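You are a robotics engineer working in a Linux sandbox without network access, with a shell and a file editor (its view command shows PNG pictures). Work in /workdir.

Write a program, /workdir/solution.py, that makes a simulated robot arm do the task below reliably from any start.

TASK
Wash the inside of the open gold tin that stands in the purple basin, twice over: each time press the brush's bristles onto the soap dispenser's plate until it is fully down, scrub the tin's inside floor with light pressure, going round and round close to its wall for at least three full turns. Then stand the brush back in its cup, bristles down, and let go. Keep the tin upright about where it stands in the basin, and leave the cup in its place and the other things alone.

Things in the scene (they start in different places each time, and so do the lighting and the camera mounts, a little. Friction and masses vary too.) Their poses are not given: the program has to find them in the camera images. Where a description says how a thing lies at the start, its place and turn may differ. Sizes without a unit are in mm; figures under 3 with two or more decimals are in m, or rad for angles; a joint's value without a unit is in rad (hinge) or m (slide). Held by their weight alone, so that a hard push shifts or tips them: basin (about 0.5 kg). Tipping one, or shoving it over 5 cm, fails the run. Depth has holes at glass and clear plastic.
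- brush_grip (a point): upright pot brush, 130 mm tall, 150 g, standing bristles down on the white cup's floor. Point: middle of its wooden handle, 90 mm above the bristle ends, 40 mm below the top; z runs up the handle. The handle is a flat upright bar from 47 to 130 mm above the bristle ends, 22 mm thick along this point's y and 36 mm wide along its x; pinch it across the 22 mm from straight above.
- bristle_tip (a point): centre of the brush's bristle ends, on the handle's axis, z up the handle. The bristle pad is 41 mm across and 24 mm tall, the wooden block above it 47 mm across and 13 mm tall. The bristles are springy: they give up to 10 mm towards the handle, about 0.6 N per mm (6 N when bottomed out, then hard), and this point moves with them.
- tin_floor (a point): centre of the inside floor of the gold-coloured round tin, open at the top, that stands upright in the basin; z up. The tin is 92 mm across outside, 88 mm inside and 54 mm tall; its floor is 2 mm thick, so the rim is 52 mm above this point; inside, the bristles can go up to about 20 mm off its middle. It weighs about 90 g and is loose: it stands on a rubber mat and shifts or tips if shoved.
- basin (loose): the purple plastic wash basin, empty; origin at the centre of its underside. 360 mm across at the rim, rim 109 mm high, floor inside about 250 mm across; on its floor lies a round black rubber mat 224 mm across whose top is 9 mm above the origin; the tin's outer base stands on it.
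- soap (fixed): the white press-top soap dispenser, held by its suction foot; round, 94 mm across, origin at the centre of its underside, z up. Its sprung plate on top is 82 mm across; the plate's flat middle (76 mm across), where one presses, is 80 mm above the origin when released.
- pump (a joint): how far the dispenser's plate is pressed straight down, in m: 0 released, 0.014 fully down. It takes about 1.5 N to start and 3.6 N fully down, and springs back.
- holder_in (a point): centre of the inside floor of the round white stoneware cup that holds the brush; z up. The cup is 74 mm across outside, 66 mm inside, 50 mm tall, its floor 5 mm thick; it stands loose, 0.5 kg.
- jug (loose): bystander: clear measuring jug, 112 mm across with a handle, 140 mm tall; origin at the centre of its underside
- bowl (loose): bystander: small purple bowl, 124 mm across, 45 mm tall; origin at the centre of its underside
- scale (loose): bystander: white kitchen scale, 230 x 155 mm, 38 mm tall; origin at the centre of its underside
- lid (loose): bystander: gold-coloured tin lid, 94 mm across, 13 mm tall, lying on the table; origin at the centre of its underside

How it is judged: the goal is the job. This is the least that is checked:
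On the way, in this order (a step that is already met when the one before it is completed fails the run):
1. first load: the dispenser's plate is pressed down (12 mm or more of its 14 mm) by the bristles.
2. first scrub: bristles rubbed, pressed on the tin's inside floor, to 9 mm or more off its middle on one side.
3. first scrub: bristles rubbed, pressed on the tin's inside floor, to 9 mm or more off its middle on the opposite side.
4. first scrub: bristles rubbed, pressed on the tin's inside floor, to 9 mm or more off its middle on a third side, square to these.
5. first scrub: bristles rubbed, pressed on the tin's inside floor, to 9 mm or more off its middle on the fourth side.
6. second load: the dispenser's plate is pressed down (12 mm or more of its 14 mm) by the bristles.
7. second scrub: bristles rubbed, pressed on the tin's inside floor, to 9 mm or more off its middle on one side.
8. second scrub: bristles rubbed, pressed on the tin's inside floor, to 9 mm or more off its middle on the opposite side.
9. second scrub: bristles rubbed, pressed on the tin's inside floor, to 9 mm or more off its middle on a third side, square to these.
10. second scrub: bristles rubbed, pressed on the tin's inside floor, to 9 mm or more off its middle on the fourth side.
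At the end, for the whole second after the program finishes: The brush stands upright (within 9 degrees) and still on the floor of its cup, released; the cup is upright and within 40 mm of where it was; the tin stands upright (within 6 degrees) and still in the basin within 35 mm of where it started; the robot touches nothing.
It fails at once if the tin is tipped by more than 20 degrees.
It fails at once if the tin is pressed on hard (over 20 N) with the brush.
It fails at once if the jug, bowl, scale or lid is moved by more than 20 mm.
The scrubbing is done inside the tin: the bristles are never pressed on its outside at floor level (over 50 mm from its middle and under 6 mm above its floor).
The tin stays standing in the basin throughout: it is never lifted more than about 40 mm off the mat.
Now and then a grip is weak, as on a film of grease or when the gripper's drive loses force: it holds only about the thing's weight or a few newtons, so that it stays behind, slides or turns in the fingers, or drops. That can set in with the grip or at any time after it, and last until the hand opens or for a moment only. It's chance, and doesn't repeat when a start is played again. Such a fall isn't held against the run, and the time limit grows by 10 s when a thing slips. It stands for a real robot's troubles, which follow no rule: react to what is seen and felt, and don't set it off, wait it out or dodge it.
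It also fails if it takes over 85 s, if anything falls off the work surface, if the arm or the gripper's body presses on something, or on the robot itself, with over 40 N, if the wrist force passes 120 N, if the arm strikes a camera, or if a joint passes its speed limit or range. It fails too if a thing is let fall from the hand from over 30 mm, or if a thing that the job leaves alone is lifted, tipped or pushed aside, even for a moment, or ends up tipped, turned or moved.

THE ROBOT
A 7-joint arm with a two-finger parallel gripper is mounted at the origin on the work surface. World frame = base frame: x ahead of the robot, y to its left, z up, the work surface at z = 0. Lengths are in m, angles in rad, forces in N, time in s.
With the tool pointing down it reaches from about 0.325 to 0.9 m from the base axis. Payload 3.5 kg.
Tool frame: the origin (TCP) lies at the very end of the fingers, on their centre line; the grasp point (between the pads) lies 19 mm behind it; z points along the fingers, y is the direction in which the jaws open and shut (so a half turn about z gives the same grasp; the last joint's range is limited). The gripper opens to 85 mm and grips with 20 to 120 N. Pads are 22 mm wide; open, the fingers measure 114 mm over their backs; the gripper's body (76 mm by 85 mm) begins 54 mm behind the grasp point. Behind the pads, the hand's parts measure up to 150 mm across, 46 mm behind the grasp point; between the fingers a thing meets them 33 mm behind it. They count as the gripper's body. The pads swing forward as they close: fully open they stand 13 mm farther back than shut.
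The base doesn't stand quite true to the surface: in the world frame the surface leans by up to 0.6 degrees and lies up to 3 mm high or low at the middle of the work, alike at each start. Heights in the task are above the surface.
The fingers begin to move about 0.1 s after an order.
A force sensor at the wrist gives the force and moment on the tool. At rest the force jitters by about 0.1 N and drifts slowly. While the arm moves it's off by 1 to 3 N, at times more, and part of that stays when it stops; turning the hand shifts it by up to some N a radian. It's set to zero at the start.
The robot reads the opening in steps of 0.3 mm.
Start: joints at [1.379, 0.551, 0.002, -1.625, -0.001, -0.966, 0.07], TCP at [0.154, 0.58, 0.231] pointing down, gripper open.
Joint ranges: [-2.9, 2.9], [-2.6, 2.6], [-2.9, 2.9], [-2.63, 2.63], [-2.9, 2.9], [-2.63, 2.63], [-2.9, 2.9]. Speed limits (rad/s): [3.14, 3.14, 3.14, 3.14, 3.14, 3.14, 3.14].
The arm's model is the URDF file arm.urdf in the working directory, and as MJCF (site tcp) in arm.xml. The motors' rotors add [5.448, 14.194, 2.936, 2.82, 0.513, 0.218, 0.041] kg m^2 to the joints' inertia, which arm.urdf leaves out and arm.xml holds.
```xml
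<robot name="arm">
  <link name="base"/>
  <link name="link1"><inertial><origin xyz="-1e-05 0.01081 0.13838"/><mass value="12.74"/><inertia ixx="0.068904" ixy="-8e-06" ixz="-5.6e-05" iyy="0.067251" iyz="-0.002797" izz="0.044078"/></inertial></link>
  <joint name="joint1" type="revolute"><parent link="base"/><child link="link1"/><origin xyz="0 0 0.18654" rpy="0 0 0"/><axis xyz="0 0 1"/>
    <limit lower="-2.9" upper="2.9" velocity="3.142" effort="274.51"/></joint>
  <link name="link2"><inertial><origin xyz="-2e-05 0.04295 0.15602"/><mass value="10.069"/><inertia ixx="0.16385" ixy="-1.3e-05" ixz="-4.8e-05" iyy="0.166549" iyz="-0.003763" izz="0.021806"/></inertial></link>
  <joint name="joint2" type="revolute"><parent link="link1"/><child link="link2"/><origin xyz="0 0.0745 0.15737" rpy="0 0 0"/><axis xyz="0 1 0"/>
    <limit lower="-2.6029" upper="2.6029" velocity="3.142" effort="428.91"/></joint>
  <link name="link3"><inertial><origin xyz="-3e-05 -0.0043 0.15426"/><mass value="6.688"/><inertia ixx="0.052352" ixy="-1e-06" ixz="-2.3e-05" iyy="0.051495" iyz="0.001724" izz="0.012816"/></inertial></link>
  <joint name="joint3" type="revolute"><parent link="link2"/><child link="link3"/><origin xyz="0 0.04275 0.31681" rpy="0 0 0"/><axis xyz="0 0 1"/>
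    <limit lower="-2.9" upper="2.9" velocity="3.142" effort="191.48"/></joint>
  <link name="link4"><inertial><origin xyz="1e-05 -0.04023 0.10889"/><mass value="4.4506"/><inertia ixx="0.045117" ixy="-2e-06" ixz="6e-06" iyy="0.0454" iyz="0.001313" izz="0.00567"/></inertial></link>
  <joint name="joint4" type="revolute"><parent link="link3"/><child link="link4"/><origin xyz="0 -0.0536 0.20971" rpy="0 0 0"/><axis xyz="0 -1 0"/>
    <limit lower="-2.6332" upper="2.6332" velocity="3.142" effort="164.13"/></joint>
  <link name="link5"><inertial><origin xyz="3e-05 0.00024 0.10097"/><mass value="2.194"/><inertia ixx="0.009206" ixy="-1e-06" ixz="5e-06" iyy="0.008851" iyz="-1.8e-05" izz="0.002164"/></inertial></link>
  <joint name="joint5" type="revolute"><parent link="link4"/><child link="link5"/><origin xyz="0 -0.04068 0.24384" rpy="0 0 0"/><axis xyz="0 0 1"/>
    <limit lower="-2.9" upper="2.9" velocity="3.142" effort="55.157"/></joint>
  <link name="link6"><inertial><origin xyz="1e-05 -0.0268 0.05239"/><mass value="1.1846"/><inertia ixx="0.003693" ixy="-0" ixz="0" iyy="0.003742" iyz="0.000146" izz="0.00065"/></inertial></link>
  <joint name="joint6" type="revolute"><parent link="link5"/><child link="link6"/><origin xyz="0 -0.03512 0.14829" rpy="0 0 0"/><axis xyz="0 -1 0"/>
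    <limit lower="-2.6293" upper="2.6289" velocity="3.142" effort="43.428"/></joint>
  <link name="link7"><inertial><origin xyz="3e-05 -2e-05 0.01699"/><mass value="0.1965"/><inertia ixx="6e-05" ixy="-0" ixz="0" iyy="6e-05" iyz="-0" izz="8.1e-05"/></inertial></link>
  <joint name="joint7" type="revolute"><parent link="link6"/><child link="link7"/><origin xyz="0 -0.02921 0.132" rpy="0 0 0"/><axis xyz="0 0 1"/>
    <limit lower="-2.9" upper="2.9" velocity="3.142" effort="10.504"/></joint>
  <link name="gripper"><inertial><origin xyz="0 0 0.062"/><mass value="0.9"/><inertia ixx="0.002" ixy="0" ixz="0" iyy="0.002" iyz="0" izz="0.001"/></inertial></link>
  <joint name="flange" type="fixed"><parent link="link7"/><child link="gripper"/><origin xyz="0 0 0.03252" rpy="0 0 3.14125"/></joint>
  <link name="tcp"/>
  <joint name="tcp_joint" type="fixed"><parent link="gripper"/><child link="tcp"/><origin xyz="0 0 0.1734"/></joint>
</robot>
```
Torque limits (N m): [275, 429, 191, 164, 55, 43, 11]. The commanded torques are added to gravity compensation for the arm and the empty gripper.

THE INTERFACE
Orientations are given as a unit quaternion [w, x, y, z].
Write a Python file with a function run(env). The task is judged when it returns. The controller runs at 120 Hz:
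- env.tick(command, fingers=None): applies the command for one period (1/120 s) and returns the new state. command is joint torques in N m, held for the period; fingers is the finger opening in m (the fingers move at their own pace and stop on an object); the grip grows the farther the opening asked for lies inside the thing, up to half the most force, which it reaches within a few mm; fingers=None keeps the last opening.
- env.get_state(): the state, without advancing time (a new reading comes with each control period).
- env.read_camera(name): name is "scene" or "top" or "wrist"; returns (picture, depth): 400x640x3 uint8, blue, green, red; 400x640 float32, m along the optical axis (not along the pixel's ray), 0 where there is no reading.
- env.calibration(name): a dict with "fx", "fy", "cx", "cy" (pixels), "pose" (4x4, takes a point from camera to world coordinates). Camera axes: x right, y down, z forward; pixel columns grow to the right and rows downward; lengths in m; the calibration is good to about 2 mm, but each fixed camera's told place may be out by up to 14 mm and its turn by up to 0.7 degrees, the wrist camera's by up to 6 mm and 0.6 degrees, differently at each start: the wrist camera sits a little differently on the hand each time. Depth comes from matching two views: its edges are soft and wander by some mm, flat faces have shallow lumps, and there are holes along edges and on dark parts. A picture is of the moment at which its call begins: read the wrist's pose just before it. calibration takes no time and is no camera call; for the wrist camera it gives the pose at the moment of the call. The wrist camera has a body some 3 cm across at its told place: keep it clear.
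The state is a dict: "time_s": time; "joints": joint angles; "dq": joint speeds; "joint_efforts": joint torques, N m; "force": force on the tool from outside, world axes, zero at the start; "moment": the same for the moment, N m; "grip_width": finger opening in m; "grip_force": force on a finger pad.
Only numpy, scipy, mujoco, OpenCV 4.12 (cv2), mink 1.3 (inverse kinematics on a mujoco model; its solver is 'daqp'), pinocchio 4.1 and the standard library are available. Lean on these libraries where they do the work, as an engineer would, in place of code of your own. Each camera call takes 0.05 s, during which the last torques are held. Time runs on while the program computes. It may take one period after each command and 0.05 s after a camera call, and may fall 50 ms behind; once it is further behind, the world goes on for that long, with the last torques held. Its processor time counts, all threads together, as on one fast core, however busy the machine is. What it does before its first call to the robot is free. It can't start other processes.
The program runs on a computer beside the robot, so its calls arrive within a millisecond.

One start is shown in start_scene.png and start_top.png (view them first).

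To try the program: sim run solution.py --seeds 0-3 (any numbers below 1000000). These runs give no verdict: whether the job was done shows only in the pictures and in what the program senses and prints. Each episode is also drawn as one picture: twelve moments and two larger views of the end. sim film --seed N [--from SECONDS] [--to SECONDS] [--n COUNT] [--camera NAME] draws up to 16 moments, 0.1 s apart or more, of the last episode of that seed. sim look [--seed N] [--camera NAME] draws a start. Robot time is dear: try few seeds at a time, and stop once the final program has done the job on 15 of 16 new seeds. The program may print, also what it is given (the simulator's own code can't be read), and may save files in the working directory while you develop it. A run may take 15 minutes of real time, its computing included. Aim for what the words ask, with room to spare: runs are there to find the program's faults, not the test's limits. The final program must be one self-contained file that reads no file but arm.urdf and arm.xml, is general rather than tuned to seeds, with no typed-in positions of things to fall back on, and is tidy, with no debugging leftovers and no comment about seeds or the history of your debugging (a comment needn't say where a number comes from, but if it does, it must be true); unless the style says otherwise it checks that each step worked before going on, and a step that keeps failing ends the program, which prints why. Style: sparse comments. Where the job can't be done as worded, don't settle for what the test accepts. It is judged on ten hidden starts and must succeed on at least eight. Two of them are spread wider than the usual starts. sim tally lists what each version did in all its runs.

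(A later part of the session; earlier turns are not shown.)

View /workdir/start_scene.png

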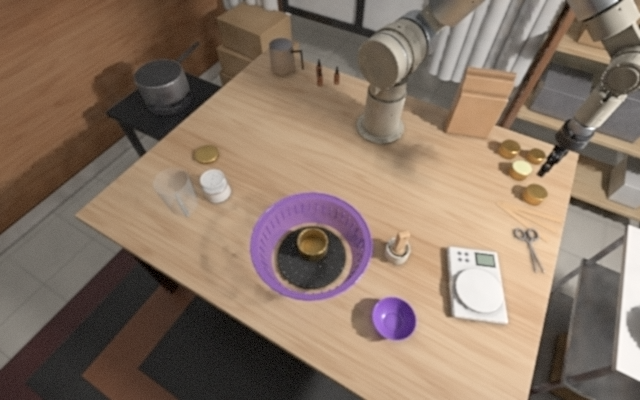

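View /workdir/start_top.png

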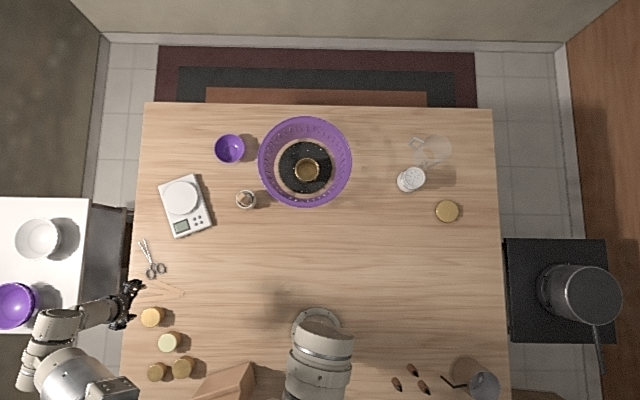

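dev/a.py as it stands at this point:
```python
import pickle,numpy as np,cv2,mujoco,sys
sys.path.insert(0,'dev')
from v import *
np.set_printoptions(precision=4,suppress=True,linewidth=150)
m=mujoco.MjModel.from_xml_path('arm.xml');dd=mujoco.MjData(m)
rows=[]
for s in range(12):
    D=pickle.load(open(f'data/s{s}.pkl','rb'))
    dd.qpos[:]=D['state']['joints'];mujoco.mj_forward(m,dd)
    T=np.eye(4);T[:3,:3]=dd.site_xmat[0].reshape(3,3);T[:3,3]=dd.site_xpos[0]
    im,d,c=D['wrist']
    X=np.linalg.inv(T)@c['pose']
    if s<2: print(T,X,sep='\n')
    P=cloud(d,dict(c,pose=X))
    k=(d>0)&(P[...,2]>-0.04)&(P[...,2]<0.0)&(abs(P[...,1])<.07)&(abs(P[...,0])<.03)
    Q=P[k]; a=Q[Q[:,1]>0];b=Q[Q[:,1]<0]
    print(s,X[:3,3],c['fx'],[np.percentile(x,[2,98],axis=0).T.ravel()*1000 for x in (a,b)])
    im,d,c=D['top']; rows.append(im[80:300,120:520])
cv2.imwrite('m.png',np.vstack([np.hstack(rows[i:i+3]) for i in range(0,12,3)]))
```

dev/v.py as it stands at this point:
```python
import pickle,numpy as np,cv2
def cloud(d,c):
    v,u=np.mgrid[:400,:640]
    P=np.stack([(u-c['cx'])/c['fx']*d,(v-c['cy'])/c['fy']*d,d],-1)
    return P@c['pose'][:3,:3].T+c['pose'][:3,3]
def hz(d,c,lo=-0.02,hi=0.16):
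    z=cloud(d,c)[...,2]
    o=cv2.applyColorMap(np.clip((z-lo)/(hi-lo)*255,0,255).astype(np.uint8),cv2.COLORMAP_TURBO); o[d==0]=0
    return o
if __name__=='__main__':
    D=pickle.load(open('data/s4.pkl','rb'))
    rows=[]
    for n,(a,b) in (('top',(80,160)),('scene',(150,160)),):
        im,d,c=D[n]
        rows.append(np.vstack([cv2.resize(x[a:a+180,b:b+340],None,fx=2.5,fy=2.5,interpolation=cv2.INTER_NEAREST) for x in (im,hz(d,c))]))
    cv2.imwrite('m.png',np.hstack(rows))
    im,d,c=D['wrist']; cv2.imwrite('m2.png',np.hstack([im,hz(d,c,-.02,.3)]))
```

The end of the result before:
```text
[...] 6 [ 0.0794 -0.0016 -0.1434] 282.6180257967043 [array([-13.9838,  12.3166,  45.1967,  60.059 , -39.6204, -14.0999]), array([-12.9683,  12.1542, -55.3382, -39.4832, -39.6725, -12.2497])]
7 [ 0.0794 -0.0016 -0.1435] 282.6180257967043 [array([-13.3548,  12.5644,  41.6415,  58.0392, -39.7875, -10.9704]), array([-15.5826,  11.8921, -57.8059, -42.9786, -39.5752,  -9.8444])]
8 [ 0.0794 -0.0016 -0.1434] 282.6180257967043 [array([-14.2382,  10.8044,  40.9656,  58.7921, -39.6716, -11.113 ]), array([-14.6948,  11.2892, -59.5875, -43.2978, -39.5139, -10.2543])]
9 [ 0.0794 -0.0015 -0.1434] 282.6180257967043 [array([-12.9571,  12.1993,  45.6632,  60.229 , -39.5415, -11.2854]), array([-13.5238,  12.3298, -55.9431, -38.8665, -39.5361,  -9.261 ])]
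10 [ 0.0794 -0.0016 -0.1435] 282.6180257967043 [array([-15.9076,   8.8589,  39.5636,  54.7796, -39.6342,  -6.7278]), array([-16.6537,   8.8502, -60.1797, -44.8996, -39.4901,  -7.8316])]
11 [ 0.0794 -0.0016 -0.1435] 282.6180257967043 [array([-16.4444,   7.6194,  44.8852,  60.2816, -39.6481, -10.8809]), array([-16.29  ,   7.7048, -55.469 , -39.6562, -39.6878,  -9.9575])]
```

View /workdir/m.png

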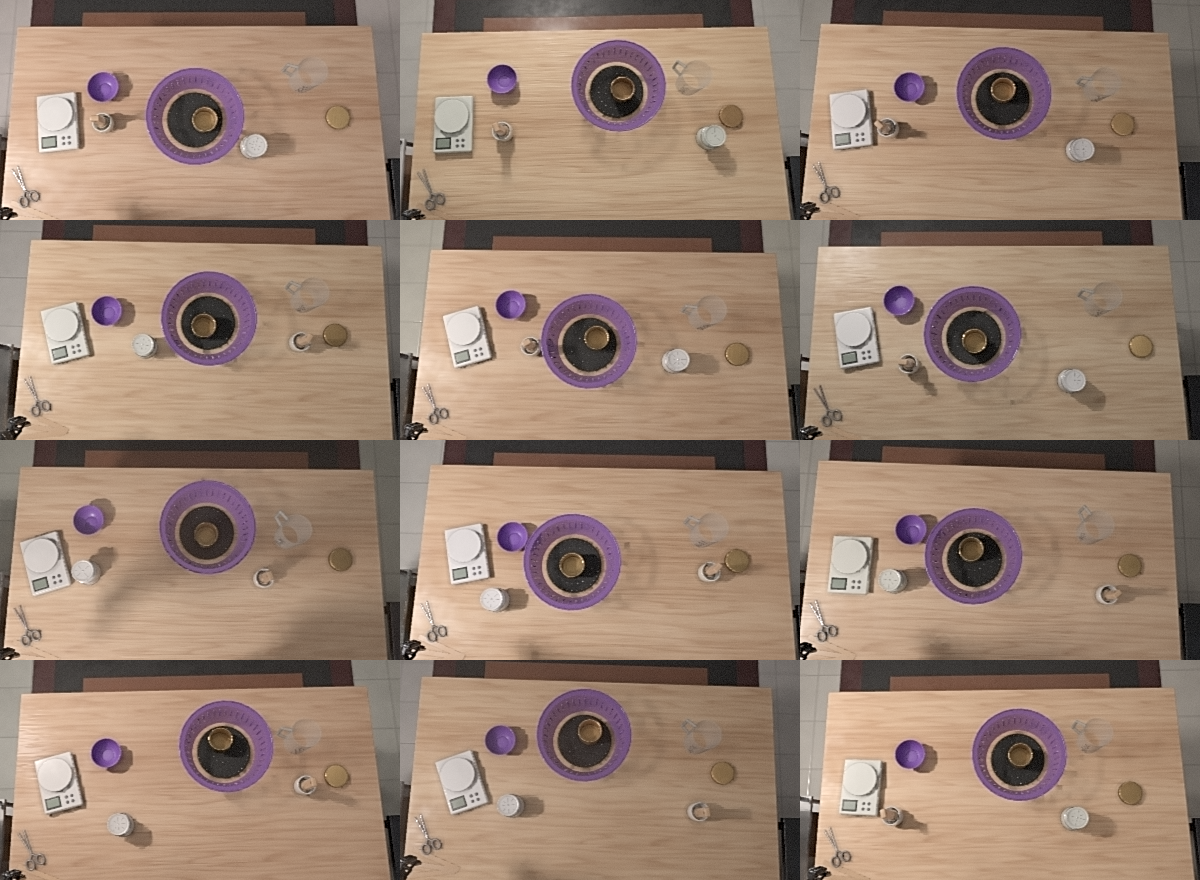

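```bash
cd /workdir; cat > dev/core.py <<'E'
"""Wash the gold tin twice with the pot brush, then stand the brush back in its cup."""
import cv2
import mink
import mujoco
import numpy as np
from scipy.optimize import least_squares
from scipy.spatial.transform import Rotation

DT = 1 / 120
UP = np.array([0.0, 0.0, 1.0])


class Failed(Exception):
    pass


def pose(p, R):
    T = np.eye(4)
    T[:3, :3], T[:3, 3] = R, p
    return T


def apply(T, points):
    return points @ T[:3, :3].T + T[:3, 3]


def at(xy, z):
    return np.array([xy[0], xy[1], z])


def down(yaw):
    c, s = np.cos(yaw), np.sin(yaw)
    return np.array([[c, s, 0], [s, -c, 0], [0, 0, -1.0]])


def wrap(a):
    return (a + np.pi) % (2 * np.pi) - np.pi


def ease(u):
    u = np.clip(u, 0, 1)
    return u ** 3 * (10 - 15 * u + 6 * u * u)


def dist(points, xy):
    return np.hypot(points[..., 0] - xy[0], points[..., 1] - xy[1])


class Arm:
    OMEGA = np.array([24, 24, 26, 26, 32, 36, 40.0])

    def __init__(self, env):
        self.env = env
        self.model = mujoco.MjModel.from_xml_path("arm.xml")
        self.data = mujoco.MjData(self.model)
        self.ik = mink.Configuration(self.model)
        self.task = mink.FrameTask("tcp", "site", position_cost=1.0, orientation_cost=0.5)
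        self.posture = mink.PostureTask(self.model, cost=[0, 0, 0.003, 0, 0, 0, 0], gain=0.02)
        self.posture.set_target(np.zeros(7))
        self.limits = [mink.ConfigurationLimit(self.model, min_distance_from_limits=0.05)]
        self.state = env.get_state()
        self.q = self.state["joints"].copy()
        self.dq = np.zeros(7)
        self.integral = np.zeros(7)
        self.opening = None
        self.ik.update(self.q)
        self.goal = self.tcp()

    def tcp(self):
        self.data.qpos[:] = self.state["joints"]
        mujoco.mj_kinematics(self.model, self.data)
        return pose(self.data.site_xpos[0], self.data.site_xmat[0].reshape(3, 3))

    def step(self, goal=None):
        if goal is not None:
            self.goal = goal
        self.task.set_target(mink.SE3.from_matrix(self.goal))
        v = mink.solve_ik(self.ik, [self.task, self.posture], DT, "daqp", 1e-9, limits=self.limits)
        v /= max(1.0, np.abs(v).max() / 2.6)
        self.ik.integrate_inplace(v, DT)
        ddq = np.clip((v - self.dq) / DT, -20, 20)
        error = self.q - self.state["joints"]
        rate = self.dq - self.state["dq"]
        self.integral = np.clip(self.integral + 6 * error * DT, -0.02, 0.02)
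        d = self.data
        d.qpos[:], d.qvel[:] = self.state["joints"], self.dq
        d.qacc[:] = ddq + self.OMEGA ** 2 * (error + self.integral) + 1.6 * self.OMEGA * rate
        self.model.opt.gravity[:] = 0
        mujoco.mj_inverse(self.model, d)
        self.torque = d.qfrc_inverse.copy()
        self.q, self.dq = self.ik.q.copy(), v
        self.state = self.env.tick(self.torque, self.opening)

    def wait(self, seconds):
        for _ in range(round(seconds / DT)):
            self.step()

    def spin(self, T):
        """Heading of the hand relative to the radial direction: about minus joint 7."""
        return wrap(np.arctan2(T[1, 0], T[0, 0]) - np.arctan2(T[1, 3], T[0, 3]))

    def move(self, p, yaw, speed=0.45):
        A, B = self.goal, pose(p, down(yaw))
        r0, r1 = np.hypot(*A[:2, 3]), np.hypot(*B[:2, 3])
        a0, a1 = np.arctan2(A[1, 3], A[0, 3]), np.arctan2(B[1, 3], B[0, 3])
        s0, s1 = self.spin(A), self.spin(B)
        lean = Rotation.from_matrix(down(a0 + s0).T @ A[:3, :3]).as_rotvec()
        length = np.linalg.norm(B[:3, 3] - A[:3, 3])
        n = round(max(0.35, length / speed, 1.5 * length ** 0.5, abs(s1 - s0) / 1.25) / DT)
        for i in range(1, n + 1):
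            u = ease(i / n)
            r, a = r0 + u * (r1 - r0), a0 + u * (a1 - a0)
            R = down(a + s0 + u * (s1 - s0)) @ Rotation.from_rotvec((1 - u) * lean).as_matrix()
            self.step(pose([r * np.cos(a), r * np.sin(a), A[2, 3] + u * (B[2, 3] - A[2, 3])], R))


def read_cloud(env, name, camera_pose=None):
    cal = env.calibration(name)
    picture, depth = env.read_camera(name)
    v, u = np.nonzero(depth > 0)
    z = depth[v, u]
    points = np.stack([(u - cal["cx"]) / cal["fx"] * z, (v - cal["cy"]) / cal["fy"] * z, z], 1)
    return apply(cal["pose"], points), cv2.cvtColor(picture, cv2.COLOR_BGR2HSV)[v, u]


def fit_table(points):
    """Coefficients of z = a x + b y + c for the dominant near-level plane."""
    p = points[np.abs(points[:, 2]) < 0.04][::7]
    A = np.c_[p[:, :2], np.ones(len(p))]
    plane = np.array([0, 0, np.median(p[:, 2])])
    for band in (0.015, 0.008, 0.005, 0.003):
        keep = np.abs(A @ plane - p[:, 2]) < band
        plane = np.linalg.lstsq(A[keep], p[keep, 2], rcond=None)[0]
    return plane


def fit_circle(points, guess, radius, scale):
    fit = least_squares(lambda c: dist(points, c) - radius, guess[:2], loss="cauchy", f_scale=scale)
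    return fit.x


CELL, ORIGIN, GRID = 0.005, np.array([0.0, -0.9]), (200, 360)


def cover(points, inner, outer):
    """For each cell of a map of the table: the share of a ring around it that the points fill."""
    cells = np.round((points[:, :2] - ORIGIN) / CELL).astype(int)
    cells = cells[((cells >= 0) & (cells < GRID)).all(1)]
    filled = np.zeros(GRID, np.float32)
    filled[cells[:, 0], cells[:, 1]] = 1
    n = int(outer / CELL) + 1
    r = np.hypot(*np.mgrid[-n:n + 1, -n:n + 1]) * CELL
    ring = ((r >= inner) & (r <= outer)).astype(np.float32)
    return cv2.filter2D(filled, -1, ring / ring.sum(), borderType=cv2.BORDER_CONSTANT)


def peak(score):
    cell = np.unravel_index(np.argmax(score), score.shape)
    return ORIGIN + CELL * np.array(cell), float(score[cell])


def is_purple(hsv):
    return (hsv[:, 0] > 120) & (hsv[:, 0] < 160) & (hsv[:, 1] > 50)


def survey(env, name):
    """Rough places of the things from a fixed camera, each with a score."""
    p, hsv = read_cloud(env, name)
    reach = dist(p, (0, 0))
    keep = (reach > 0.25) & (reach < 1.0) & (p[:, 0] > 0.1) & (p[:, 2] > -0.05) & (p[:, 2] < 0.2)
    p, hsv = p[keep], hsv[keep]
    plane = fit_table(p)
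    h = p[:, 2] - p[:, :2] @ plane[:2] - plane[2]
    purple, white = is_purple(hsv), hsv[:, 1] < 60

    def band(lo, hi):
        return (h > lo) & (h < hi)

    basin = peak(cover(p[purple & band(0.08, 0.125)], 0.168, 0.184))
    off = dist(p, basin[0])
    tin = peak(cover(p[(off < 0.12) & ~purple & band(0.028, 0.075)], 0.038, 0.049))
    outside = (off > 0.185) & ~purple
    plate = p[outside & white & band(0.068, 0.092)]
    soap = peak(cover(plate, 0, 0.038) - cover(plate, 0.052, 0.07))
    top = p[outside & band(0.11, 0.15)]
    rim = cover(p[outside & band(0.02, 0.06)], 0.025, 0.045)
    brush = peak((cover(top, 0, 0.014) - 3 * cover(top, 0.032, 0.055)) * np.minimum(1, rim / 0.2))
    return dict(basin=basin, tin=tin, soap=soap, brush=brush)
E
cat > dev/b.py <<'E'
import sys,pickle,time; sys.path.insert(0,'dev')
from core import *
np.set_printoptions(precision=3,suppress=True,linewidth=150)
class F:
    def __init__(s,D): s.D=D
    def calibration(s,n): return s.D[n][2]
    def read_camera(s,n): return s.D[n][:2]
for s in range(12):
    e=F(pickle.load(open(f'data/s{s}.pkl','rb')))
    for n in('top','scene'):
        t=time.time();r=survey(e,n); print(s,n[:3],' '.join(f'{k} {v[0]} {v[1]:.2f}' for k,v in r.items()),round(time.time()-t,2))
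E
python3 dev/b.py
```

```text
0 top basin [0.545 0.   ] 0.35 tin [ 0.54  -0.035] 0.58 soap [ 0.435 -0.22 ] 0.99 brush [0.535 0.36 ] 0.95 0.1
0 sce basin [0.525 0.   ] 0.34 tin [ 0.515 -0.03 ] 0.74 soap [ 0.415 -0.22 ] 0.88 brush [0.515 0.37 ] 0.90 0.07
1 top basin [ 0.65  -0.065] 0.23 tin [ 0.65  -0.085] 0.59 soap [ 0.445 -0.43 ] 0.98 brush [0.48 0.39] 0.95 0.07
1 sce basin [ 0.665 -0.085] 0.37 tin [ 0.66  -0.105] 0.76 soap [ 0.465 -0.45 ] 0.85 brush [0.505 0.375] 0.95 0.07
2 top basin [ 0.64  -0.025] 0.29 tin [ 0.665 -0.025] 0.61 soap [ 0.43 -0.33] 0.97 brush [0.5  0.43] 1.00 0.07
2 sce basin [ 0.62  -0.015] 0.33 tin [ 0.645 -0.01 ] 0.71 soap [ 0.415 -0.325] 0.83 brush [0.49  0.445] 0.95 0.07
3 top basin [ 0.595 -0.025] 0.28 tin [ 0.57 -0.01] 0.63 soap [0.485 0.225] 0.99 brush [ 0.515 -0.395] 0.95 0.07
3 sce basin [ 0.59 -0.02] 0.33 tin [0.57 0.  ] 0.74 soap [0.49 0.23] 0.99 brush [ 0.525 -0.385] 0.86 0.06
4 top basin [0.52 0.05] 0.28 tin [0.54 0.02] 0.61 soap [ 0.45  -0.295] 1.00 brush [0.5  0.28] 0.90 0.06
4 sce basin [0.515 0.045] 0.30 tin [0.535 0.015] 0.67 soap [ 0.455 -0.3  ] 0.85 brush [0.505 0.275] 0.90 0.06
5 top basin [0.545 0.09 ] 0.31 tin [0.52  0.085] 0.58 soap [ 0.36 -0.29] 0.99 brush [0.435 0.335] 1.00 0.07
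5 sce basin [0.54  0.085] 0.35 tin [0.52  0.075] 0.80 soap [ 0.365 -0.3  ] 0.78 brush [0.435 0.33 ] 0.86 0.07
6 top basin [ 0.655 -0.05 ] 0.26 tin [ 0.635 -0.04 ] 0.63 soap [0.48  0.425] 0.97 brush [ 0.47 -0.27] 1.00 0.07
6 sce basin [ 0.665 -0.045] 0.29 tin [ 0.645 -0.04 ] 0.75 soap [0.49 0.43] 0.98 brush [ 0.485 -0.27 ] 0.89 0.06
7 top basin [0.515 0.115] 0.38 tin [0.505 0.115] 0.47 soap [0.36 0.41] 0.97 brush [ 0.495 -0.415] 0.95 0.07
7 sce basin [0.5  0.12] 0.34 tin [0.495 0.13 ] 0.75 soap [0.36 0.42] 0.97 brush [ 0.485 -0.405] 0.90 0.07
8 top basin [0.54  0.075] 0.33 tin [0.57  0.085] 0.61 soap [0.44  0.385] 1.00 brush [ 0.4  -0.45] 0.95 0.07
8 sce basin [0.545 0.075] 0.32 tin [0.58  0.085] 0.69 soap [0.45 0.39] 0.98 brush [ 0.42  -0.455] 0.65 0.05
9 top basin [ 0.67 -0.11] 0.25 tin [ 0.71  -0.095] 0.71 soap [0.38  0.305] 0.99 brush [ 0.51  -0.425] 0.90 0.05
9 sce basin [ 0.65 -0.11] 0.38 tin [ 0.69 -0.09] 0.81 soap [0.355 0.31 ] 0.95 brush [ 0.5  -0.42] 0.86 0.07
10 top basin [0.68 0.05] 0.26 tin [0.705 0.03 ] 0.70 soap [0.4  0.33] 0.99 brush [ 0.385 -0.41 ] 0.86 0.07
10 sce basin [0.68 0.06] 0.38 tin [0.705 0.04 ] 0.76 soap [0.405 0.345] 0.96 brush [ 0.395 -0.4  ] 0.75 0.07
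11 top basin [ 0.615 -0.07 ] 0.24 tin [ 0.62  -0.075] 0.59 soap [ 0.365 -0.285] 0.99 brush [0.38  0.435] 0.86 0.07
11 sce basin [ 0.62 -0.08] 0.32 tin [ 0.625 -0.085] 0.73 soap [ 0.375 -0.3  ] 0.87 brush [0.39  0.425] 0.90 0.07
```

```bash
cd /workdir; cat > dev/rec.py <<'E'

import pickle as _pk, time as _tm, traceback as _tb
class _Rec:
    def __init__(s, env): s.e=env; s.ticks=[]; s.frames=[]; s.last=env.get_state(); s.arm=None
    def tick(s,c,f=None):
        s.last=s.e.tick(c,f); a=s.arm
        s.ticks.append((s.last,np.array(c),f,None if a is None else a.q.copy(),None if a is None else a.goal.copy())); return s.last
    def get_state(s): s.last=s.e.get_state(); return s.last
    def calibration(s,n): return s.e.calibration(n)
    def read_camera(s,n):
        c=s.e.calibration(n); st=s.e.get_state(); r=s.e.read_camera(n); s.frames.append((n,r[0],r[1],c,st)); return r
_run=run; _init=Arm.__init__
def _i(self,env): env.arm=self; _init(self,env)
Arm.__init__=_i
def run(env):
    r=_Rec(env)
    try: _run(r)
    except Exception: print(_tb.format_exc())
    for _ in range(2): r.arm.step()
    _pk.dump((r.ticks,r.frames),open('/workdir/data/new_%d.pkl'%_tm.time_ns(),'wb'))
E
cat > dev/go.sh <<'E'
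#!/bin/bash
# go.sh "files" seed...
cd /workdir; cat $1 dev/rec.py > dev/_run.py; shift
for s in "$@"; do sim run dev/_run.py --seeds $s; mv data/new_*.pkl data/r$s.pkl; done
E
chmod +x dev/go.sh
cat > dev/e1.py <<'E'

def run(env):
    arm=Arm(env)
    f=survey(env,'top'); arm.state=env.get_state()
    b,t,s=f['brush'][0],f['tin'][0],f['soap'][0]
    def look(xy,spin,z,back):
        yaw=np.arctan2(xy[1],xy[0])+spin
        arm.move(at(xy,z)-back*down(yaw)[:,0],yaw); arm.wait(.25)
        r=read_cloud(env,'wrist'); arm.state=env.get_state(); return r[0]
    look(s,0,.2,.04)
    look(t,0,.18,0.0)
    look(t,0,.18,0.07)
    P=[]
    for sp in (-1.57,1.57):
        p=look(b,sp,.2,.05); p=p[(dist(p,b)<.05)&(p[:,2]<.16)]
        top=np.percentile(p[:,2],97); p=p[p[:,2]>top-.004]
        c=p.mean(0); w,V=np.linalg.eigh(np.cov(p[:,:2].T)); yaw=np.arctan2(V[1,1],V[0,1]); print(c,yaw,np.sqrt(w*12)); P.append(c)
    c=np.mean(P,0); a=np.arctan2(c[1],c[0]); yaw=a+(yaw-a+np.pi/2)%np.pi-np.pi/2
    arm.opening=.05
    arm.move(at(c,.18),yaw); arm.move(at(c,c[2]-.026-.019),yaw,.15); arm.wait(.2); read_cloud(env,'wrist')
    arm.opening=0.0; arm.wait(.8); read_cloud(env,'wrist')
    arm.move(at(c,.25),yaw,.15); arm.wait(.5); read_cloud(env,'wrist')
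    arm.move(at(c,c[2]-.026-.019-.003),yaw,.08); arm.wait(.5)
    arm.opening=.05; arm.wait(.6); arm.move(at(c,.2),yaw)
E
dev/go.sh "dev/core.py dev/e1.py" 4
```

```text
seed 4: ran (19.67 s)
  peaks (forces smoothed over 0.04 s; joint_speed as a share of its limit): {'wrist_N': 3.64, 'joint_speed': 0.74}
  printed:
    [0.50936109 0.27421996 0.13064519] 2.1812826005330024 [0.01876504 0.03166071]
    [0.50796642 0.27957097 0.13066634] 2.1450249449402055 [0.01862498 0.0320731 ]
seed 4 drawn, picture: /workdir/pics/film_14_4.png
1 run
```

```bash
cd /workdir; cat > dev/l.py <<'E'
import sys,pickle,numpy as np,cv2,mujoco
sys.path.insert(0,'/workdir/dev')
from v import *
np.set_printoptions(precision=4,suppress=True,linewidth=170)
m=mujoco.MjModel.from_xml_path('/workdir/arm.xml');dd=mujoco.MjData(m)
def fk(q):
    dd.qpos[:]=q;mujoco.mj_kinematics(m,dd)
    T=np.eye(4);T[:3,:3]=dd.site_xmat[0].reshape(3,3);T[:3,3]=dd.site_xpos[0];return T
def load(s):
    ticks,frames=pickle.load(open(f'/workdir/data/r{s}.pkl','rb'))
    L={k:np.array([t[0][k] for t in ticks]) for k in ticks[0][0]}
    L['tau']=np.array([t[1] for t in ticks]);L['qd']=np.array([t[3] for t in ticks]);L['goal']=np.array([t[4] for t in ticks])
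    L['T']=np.array([fk(q) for q in L['joints']]);L['t']=L['time_s']
    return L,frames
def plot(t,panels,name='/workdir/m.png',W=1500,H=190):
    cols=[(0,0,220),(0,160,0),(220,0,0),(0,160,200),(200,0,200),(160,160,0),(0,0,0)];out=[]
    for lab,Y in panels:
        Y=np.array(Y).reshape(len(t),-1);im=np.full((H,W,3),255,np.uint8);lo,hi=Y.min(),Y.max()+1e-9
        X=lambda t_:(60+(t_-t[0])/(t[-1]-t[0])*(W-70));Z=lambda y:H-15-(y-lo)/(hi-lo)*(H-30)
        st=max(1,round((t[-1]-t[0])/25))
        for k in range(int(t[0])+1,int(t[-1])+1,st): cv2.line(im,(int(X(k)),0),(int(X(k)),H),(225,225,225));cv2.putText(im,str(k),(int(X(k)),H-3),0,.35,(0,0,0))
        for y in np.linspace(lo,hi,5): cv2.line(im,(60,int(Z(y))),(W,int(Z(y))),(225,225,225));cv2.putText(im,'%.3g'%y,(0,int(Z(y))+4),0,.4,(0,0,0))
        for j in range(Y.shape[1]): cv2.polylines(im,[np.c_[X(t),Z(Y[:,j])].astype(np.int32)],False,cols[j%7])
        cv2.putText(im,lab,(70,14),0,.5,(0,0,0));out.append(im)
    cv2.imwrite(name,np.vstack(out))
def std(s,a=0,b=999):
    L,_=load(s);k=(L['t']>a)&(L['t']<b);L={n:v[k] for n,v in L.items()}
    plot(L['t'],[('z',L['T'][:,2,3]),('pos err mm',(L['T']-L['goal'])[:,:3,3]*1e3),('q err mrad',(L['joints']-L['qd'])*1e3),('force',L['force']),('moment',L['moment']),('grip mm, N',np.c_[L['grip_width']*1e3,L['grip_force']])])
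if __name__=='__main__': std(*map(int,sys.argv[1:]))
E
python3 dev/l.py 4; python3 - <<'E'
import sys;sys.path.insert(0,'dev')
from l import *
L,F=load(4)
o=[np.hstack([f[1],hz(f[2],f[3],-.01,.15 if i<6 else .27)]) for i,f in enumerate(F[1:])]
cv2.imwrite('m2.png',np.vstack(o[:4]));cv2.imwrite('m3.png',np.vstack(o[4:]))
E
```

View /workdir/m.png

View /workdir/m2.png

View /workdir/m3.png

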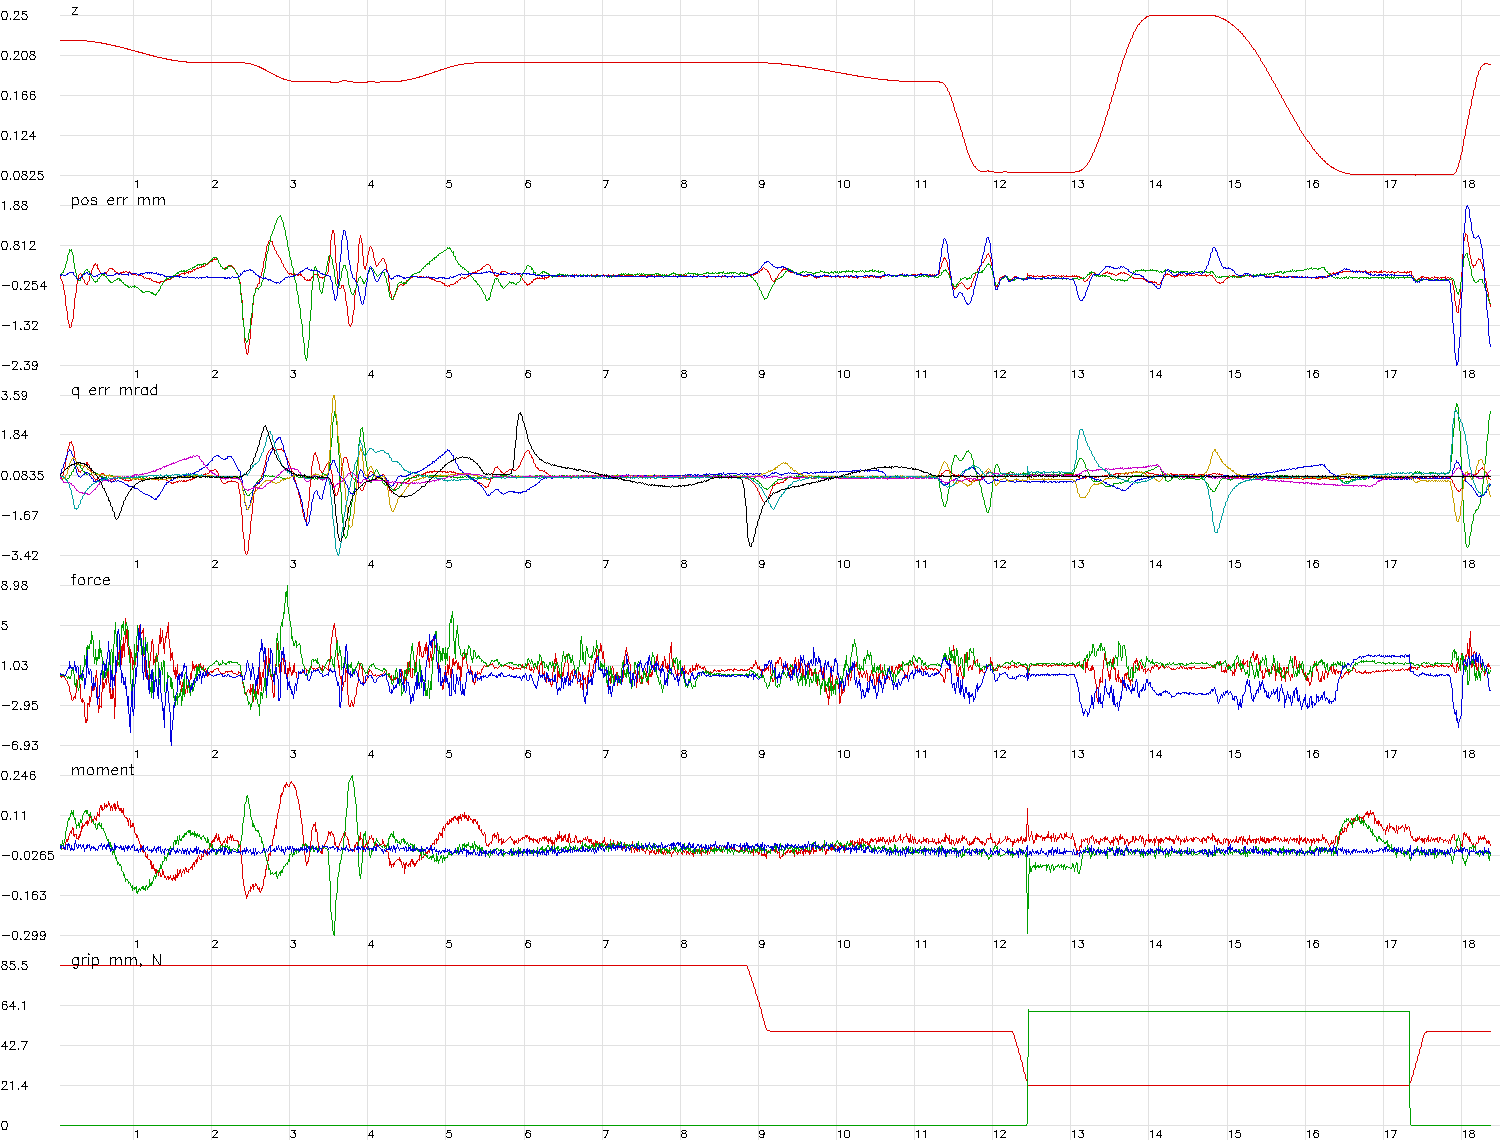

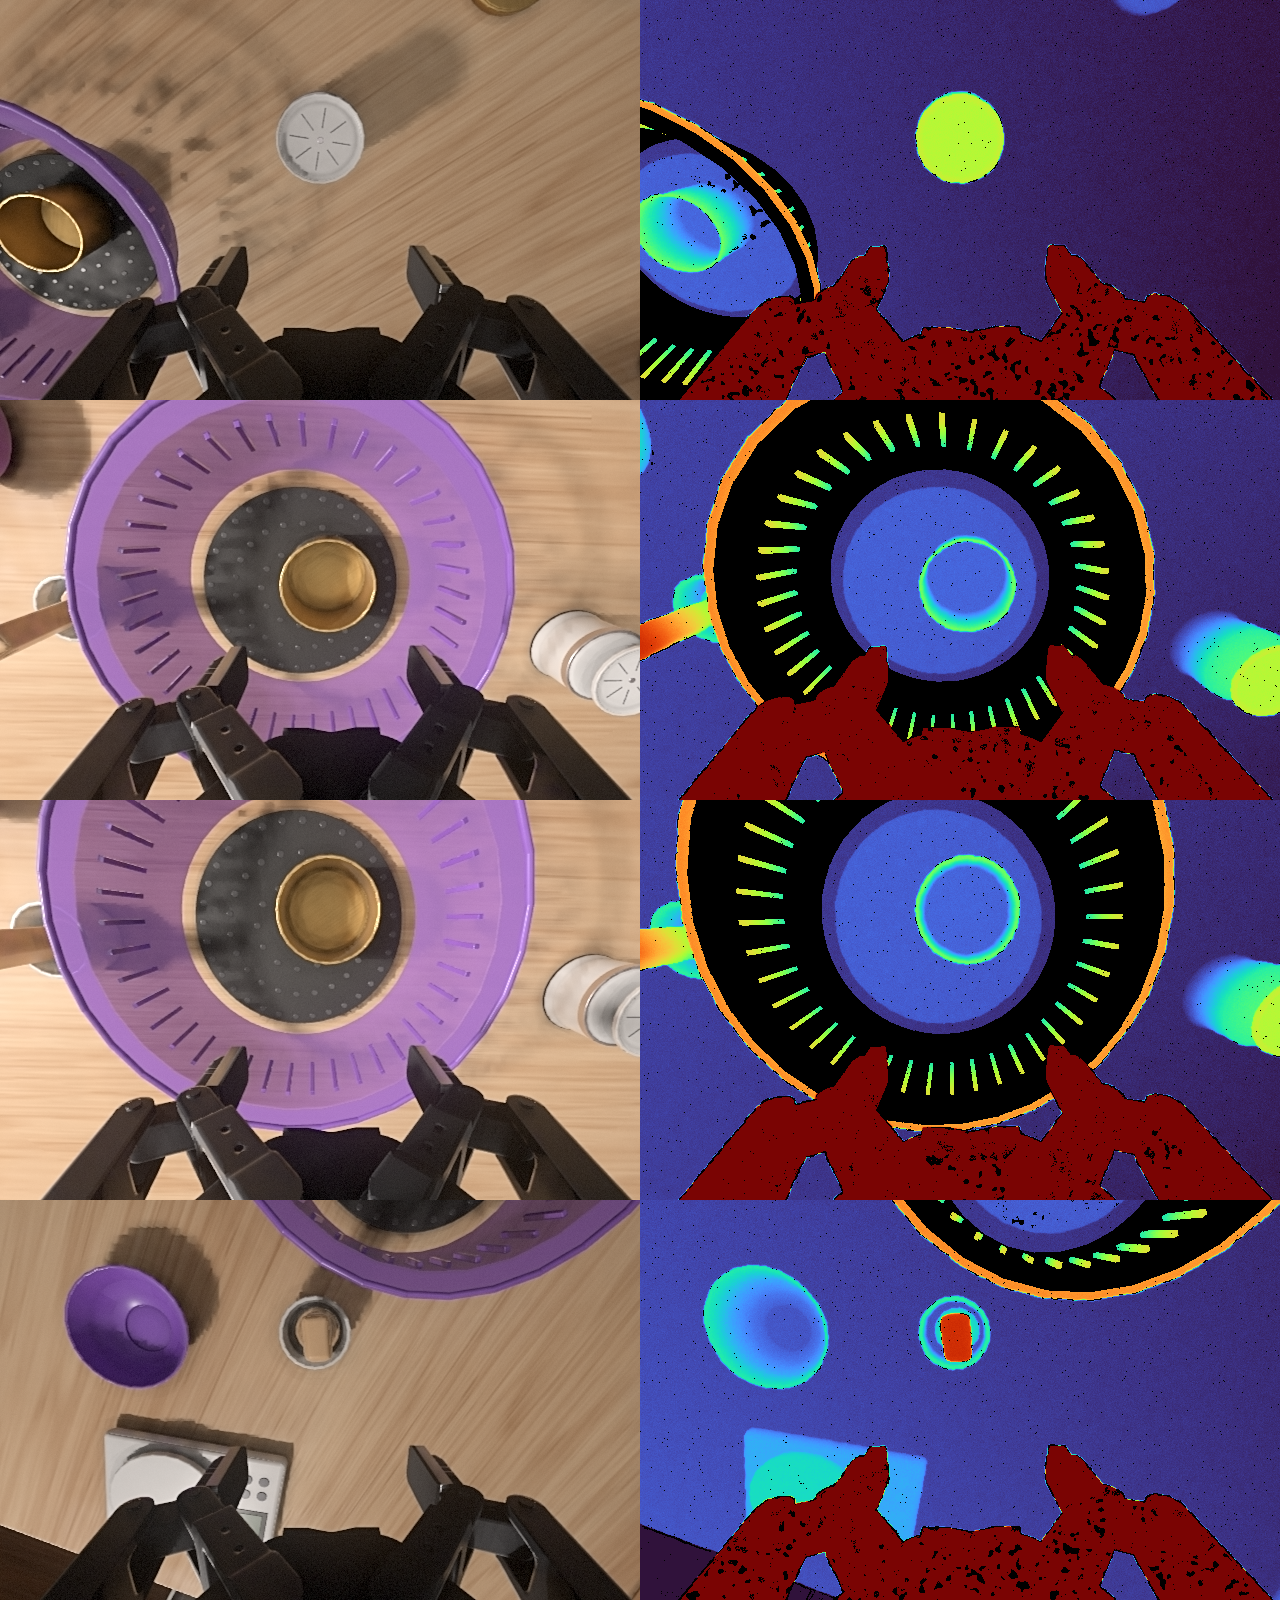

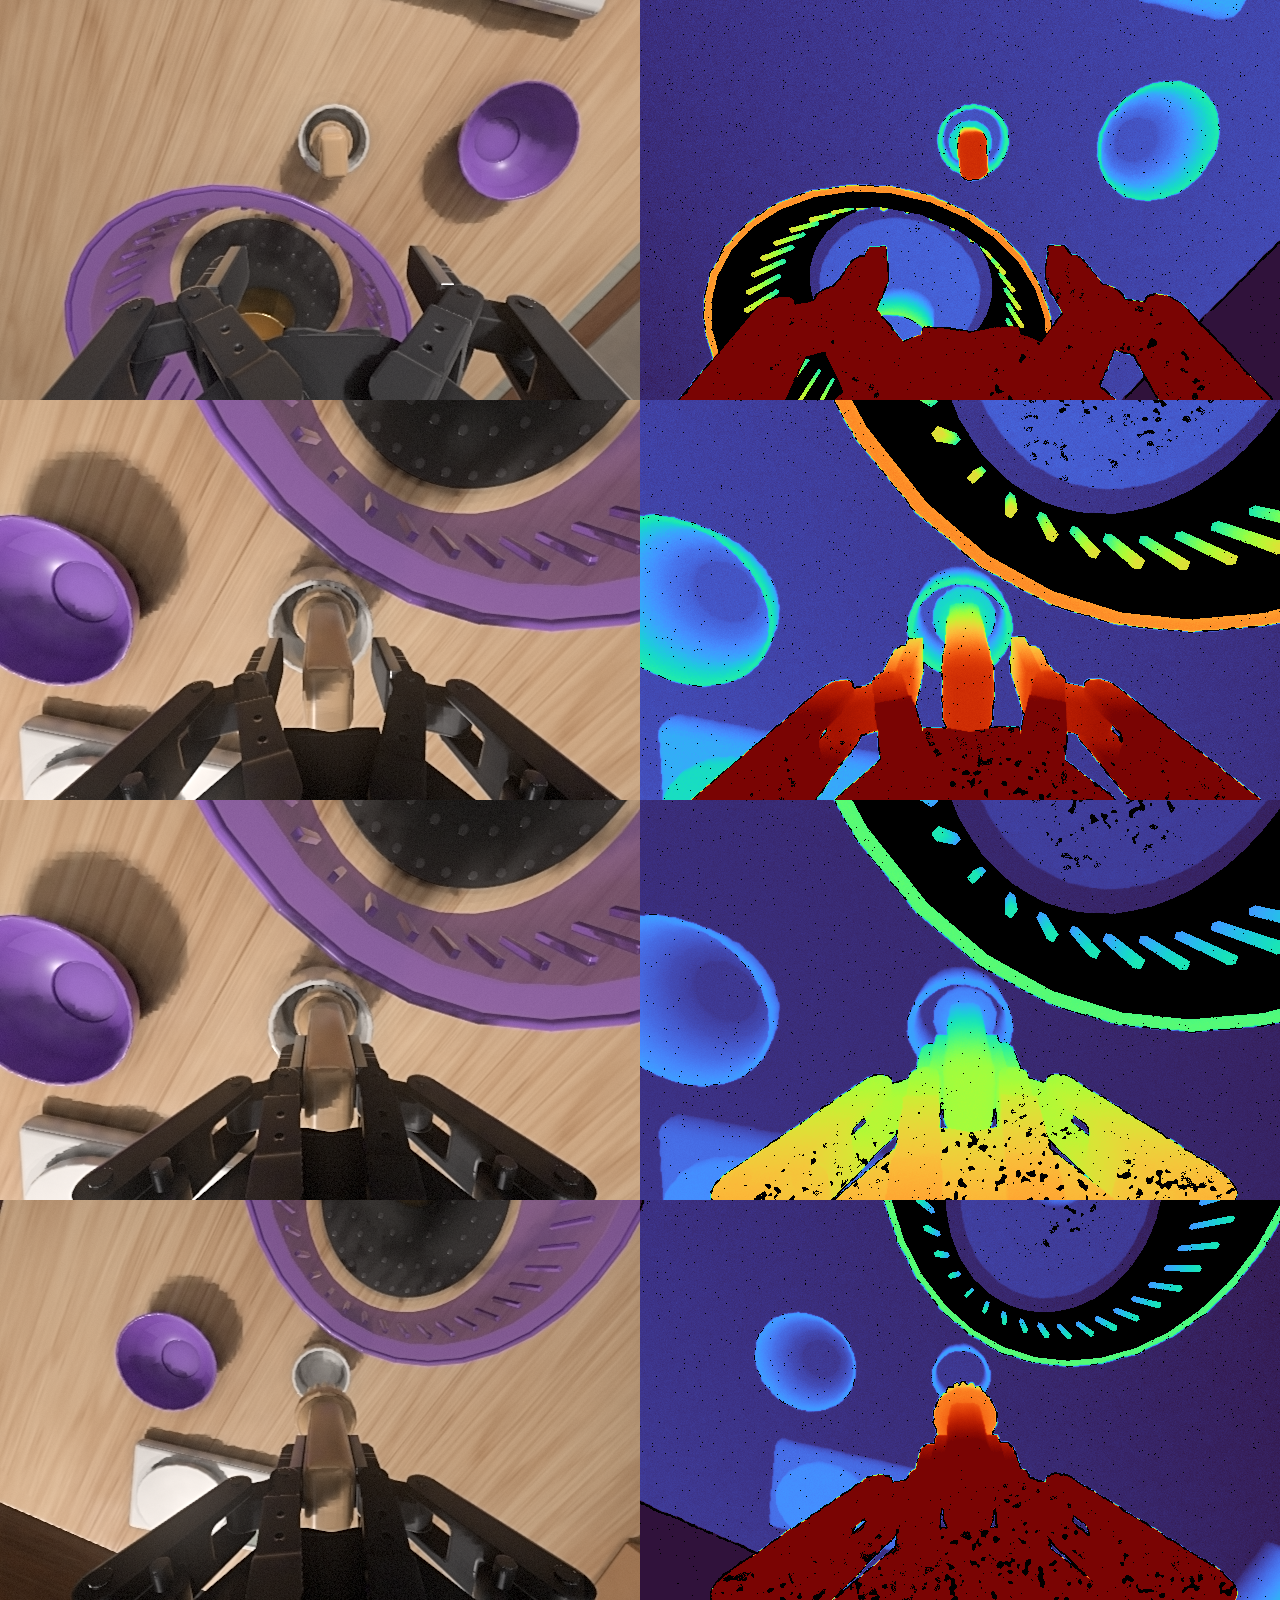

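```bash
cd /workdir; python3 - <<'E'
import sys;sys.path.insert(0,'dev')
from l import *
from core import fit_table
L,F=load(4)
def sc(P,C,ax,lim,S=4000):
    im=np.full((int((lim[3]-lim[2])*S),int((lim[1]-lim[0])*S),3),255,np.uint8)
    for g in np.arange(-.3,.3,.01):
        c=(200,200,200) if abs(g)>1e-6 else (0,0,255)
        cv2.line(im,(int((g-lim[0])*S),0),(int((g-lim[0])*S),2000),c);cv2.line(im,(0,int((g-lim[2])*S)),(2000,int((g-lim[2])*S)),c)
    for p,c in zip(P,C): cv2.circle(im,(int((p[ax[0]]-lim[0])*S),int((p[ax[1]]-lim[2])*S)),1,tuple(map(int,c)),-1)
    return im
n,im,d,c,st=F[-1];T=fk(st['joints']);P=cloud(d,dict(c,pose=np.linalg.inv(T)@c['pose']))
k=(d>0)&(abs(P[...,0])<.05)&(abs(P[...,1])<.035)&(P[...,2]<.11)&(P[...,2]>-.07)
a=sc(P[k],im[k],(0,2),(-.05,.05,-.08,.11));b=sc(P[k],im[k],(1,2),(-.05,.05,-.08,.11))
n,im,d,c,st=F[2];P=cloud(d,c);P2=P-[.507,.277,0];k=(d>0)&(np.hypot(P2[...,0],P2[...,1])<.05);P2[...,2]*=-1
e=sc(P2[k],im[k],(0,2),(-.05,.05,-.16,.03))
n,im,d,c,st=F[3];P=cloud(d,c);k=(d>0)&(np.hypot(P[...,0]-.54,P[...,1]-.02)<.07)&(P[...,2]>.03)&(P[...,2]<.08);c0=P[k].mean(0);P2=P-c0*[1,1,0]
k=(d>0)&(np.hypot(P2[...,0],P2[...,1])<.06);Q=np.c_[np.hypot(P2[k][:,0],P2[k][:,1]),-P2[k][:,2]]
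f=sc(Q,im[k],(0,1),(-.0,.1,-.16,.03))
cv2.imwrite('m.png',np.hstack([a,b,e,f]))
for n,im,d,c,st in F[1:]:
    P=cloud(d,c)[d>0];T=fk(st['joints']);pl=fit_table(P);nrm=np.array([-pl[0],-pl[1],1]);print(pl,'h under',pl@[T[0,3],T[1,3],1],'yaw',np.arctan2(T[1,0],T[0,0]),st['joints'])
print(cv2.cvtColor(F[-1][1],cv2.COLOR_BGR2HSV)[180:300:6,325])
E
```

View /workdir/m.png

```text
[ 0.0042  0.0095 -0.0044] h under -0.005211609098849114 yaw -0.5797306680116117 [-0.4973  0.44    0.0008 -1.9347 -0.0001 -0.7669  0.0835]
[ 0.0034  0.0079 -0.0044] h under -0.0023665230822831323 yaw 0.03657402512514358 [ 0.1138  0.5279 -0.0009 -1.8415 -0.0001 -0.7724  0.077 ]
[ 0.0047  0.0081 -0.0049] h under -0.0025700826829367146 yaw 0.03716368903125917 [ 0.125   0.4331  0.     -2.0251 -0.0002 -0.6827  0.0883]
[ 0.0055  0.01   -0.0064] h under -0.0005402071506769362 yaw -1.0600959566969947 [ 0.6696  0.5508 -0.0007 -1.7269  0.     -0.864   1.7295]
[ 0.0068  0.0045 -0.0055] h under -0.0008847520115274248 yaw 2.080595304800343 [ 0.4954  0.5508  0.0001 -1.7269  0.     -0.864  -1.5847]
[ 0.0054  0.0095 -0.0062] h under -0.0008268946710611553 yaw -0.9967620046792738 [ 0.57    0.7185 -0.0002 -1.793   0.0001 -0.6303  1.5669]
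[ 0.0053  0.0097 -0.0062] h under -0.0008240362656043547 yaw -0.9966934588625075 [ 0.5701  0.7185 -0.0002 -1.793   0.0001 -0.6302  1.5669]
[ 0.0053  0.0099 -0.006 ] h under -0.0005855037956267592 yaw -0.9964578084429287 [ 0.57    0.4988  0.     -1.6623 -0.     -0.9803  1.5669]
[[ 14  33 132]
 [ 14  79 139]
 [ 14 107 114]
 [ 15 111  94]
 [ 11 101 104]
 [ 10  99 113]
 [ 11 109 115]
 [ 12 114 114]
 [ 13 115 111]
 [ 12 113 108]
 [ 12 113 106]
 [ 12 114 105]
 [ 12 122 100]
 [ 13 120 102]
 [ 14 118 106]
 [ 15 111  94]
 [ 15 105  97]
 [ 15 108  83]
 [ 15 104  76]
 [ 14  94  81]]
```

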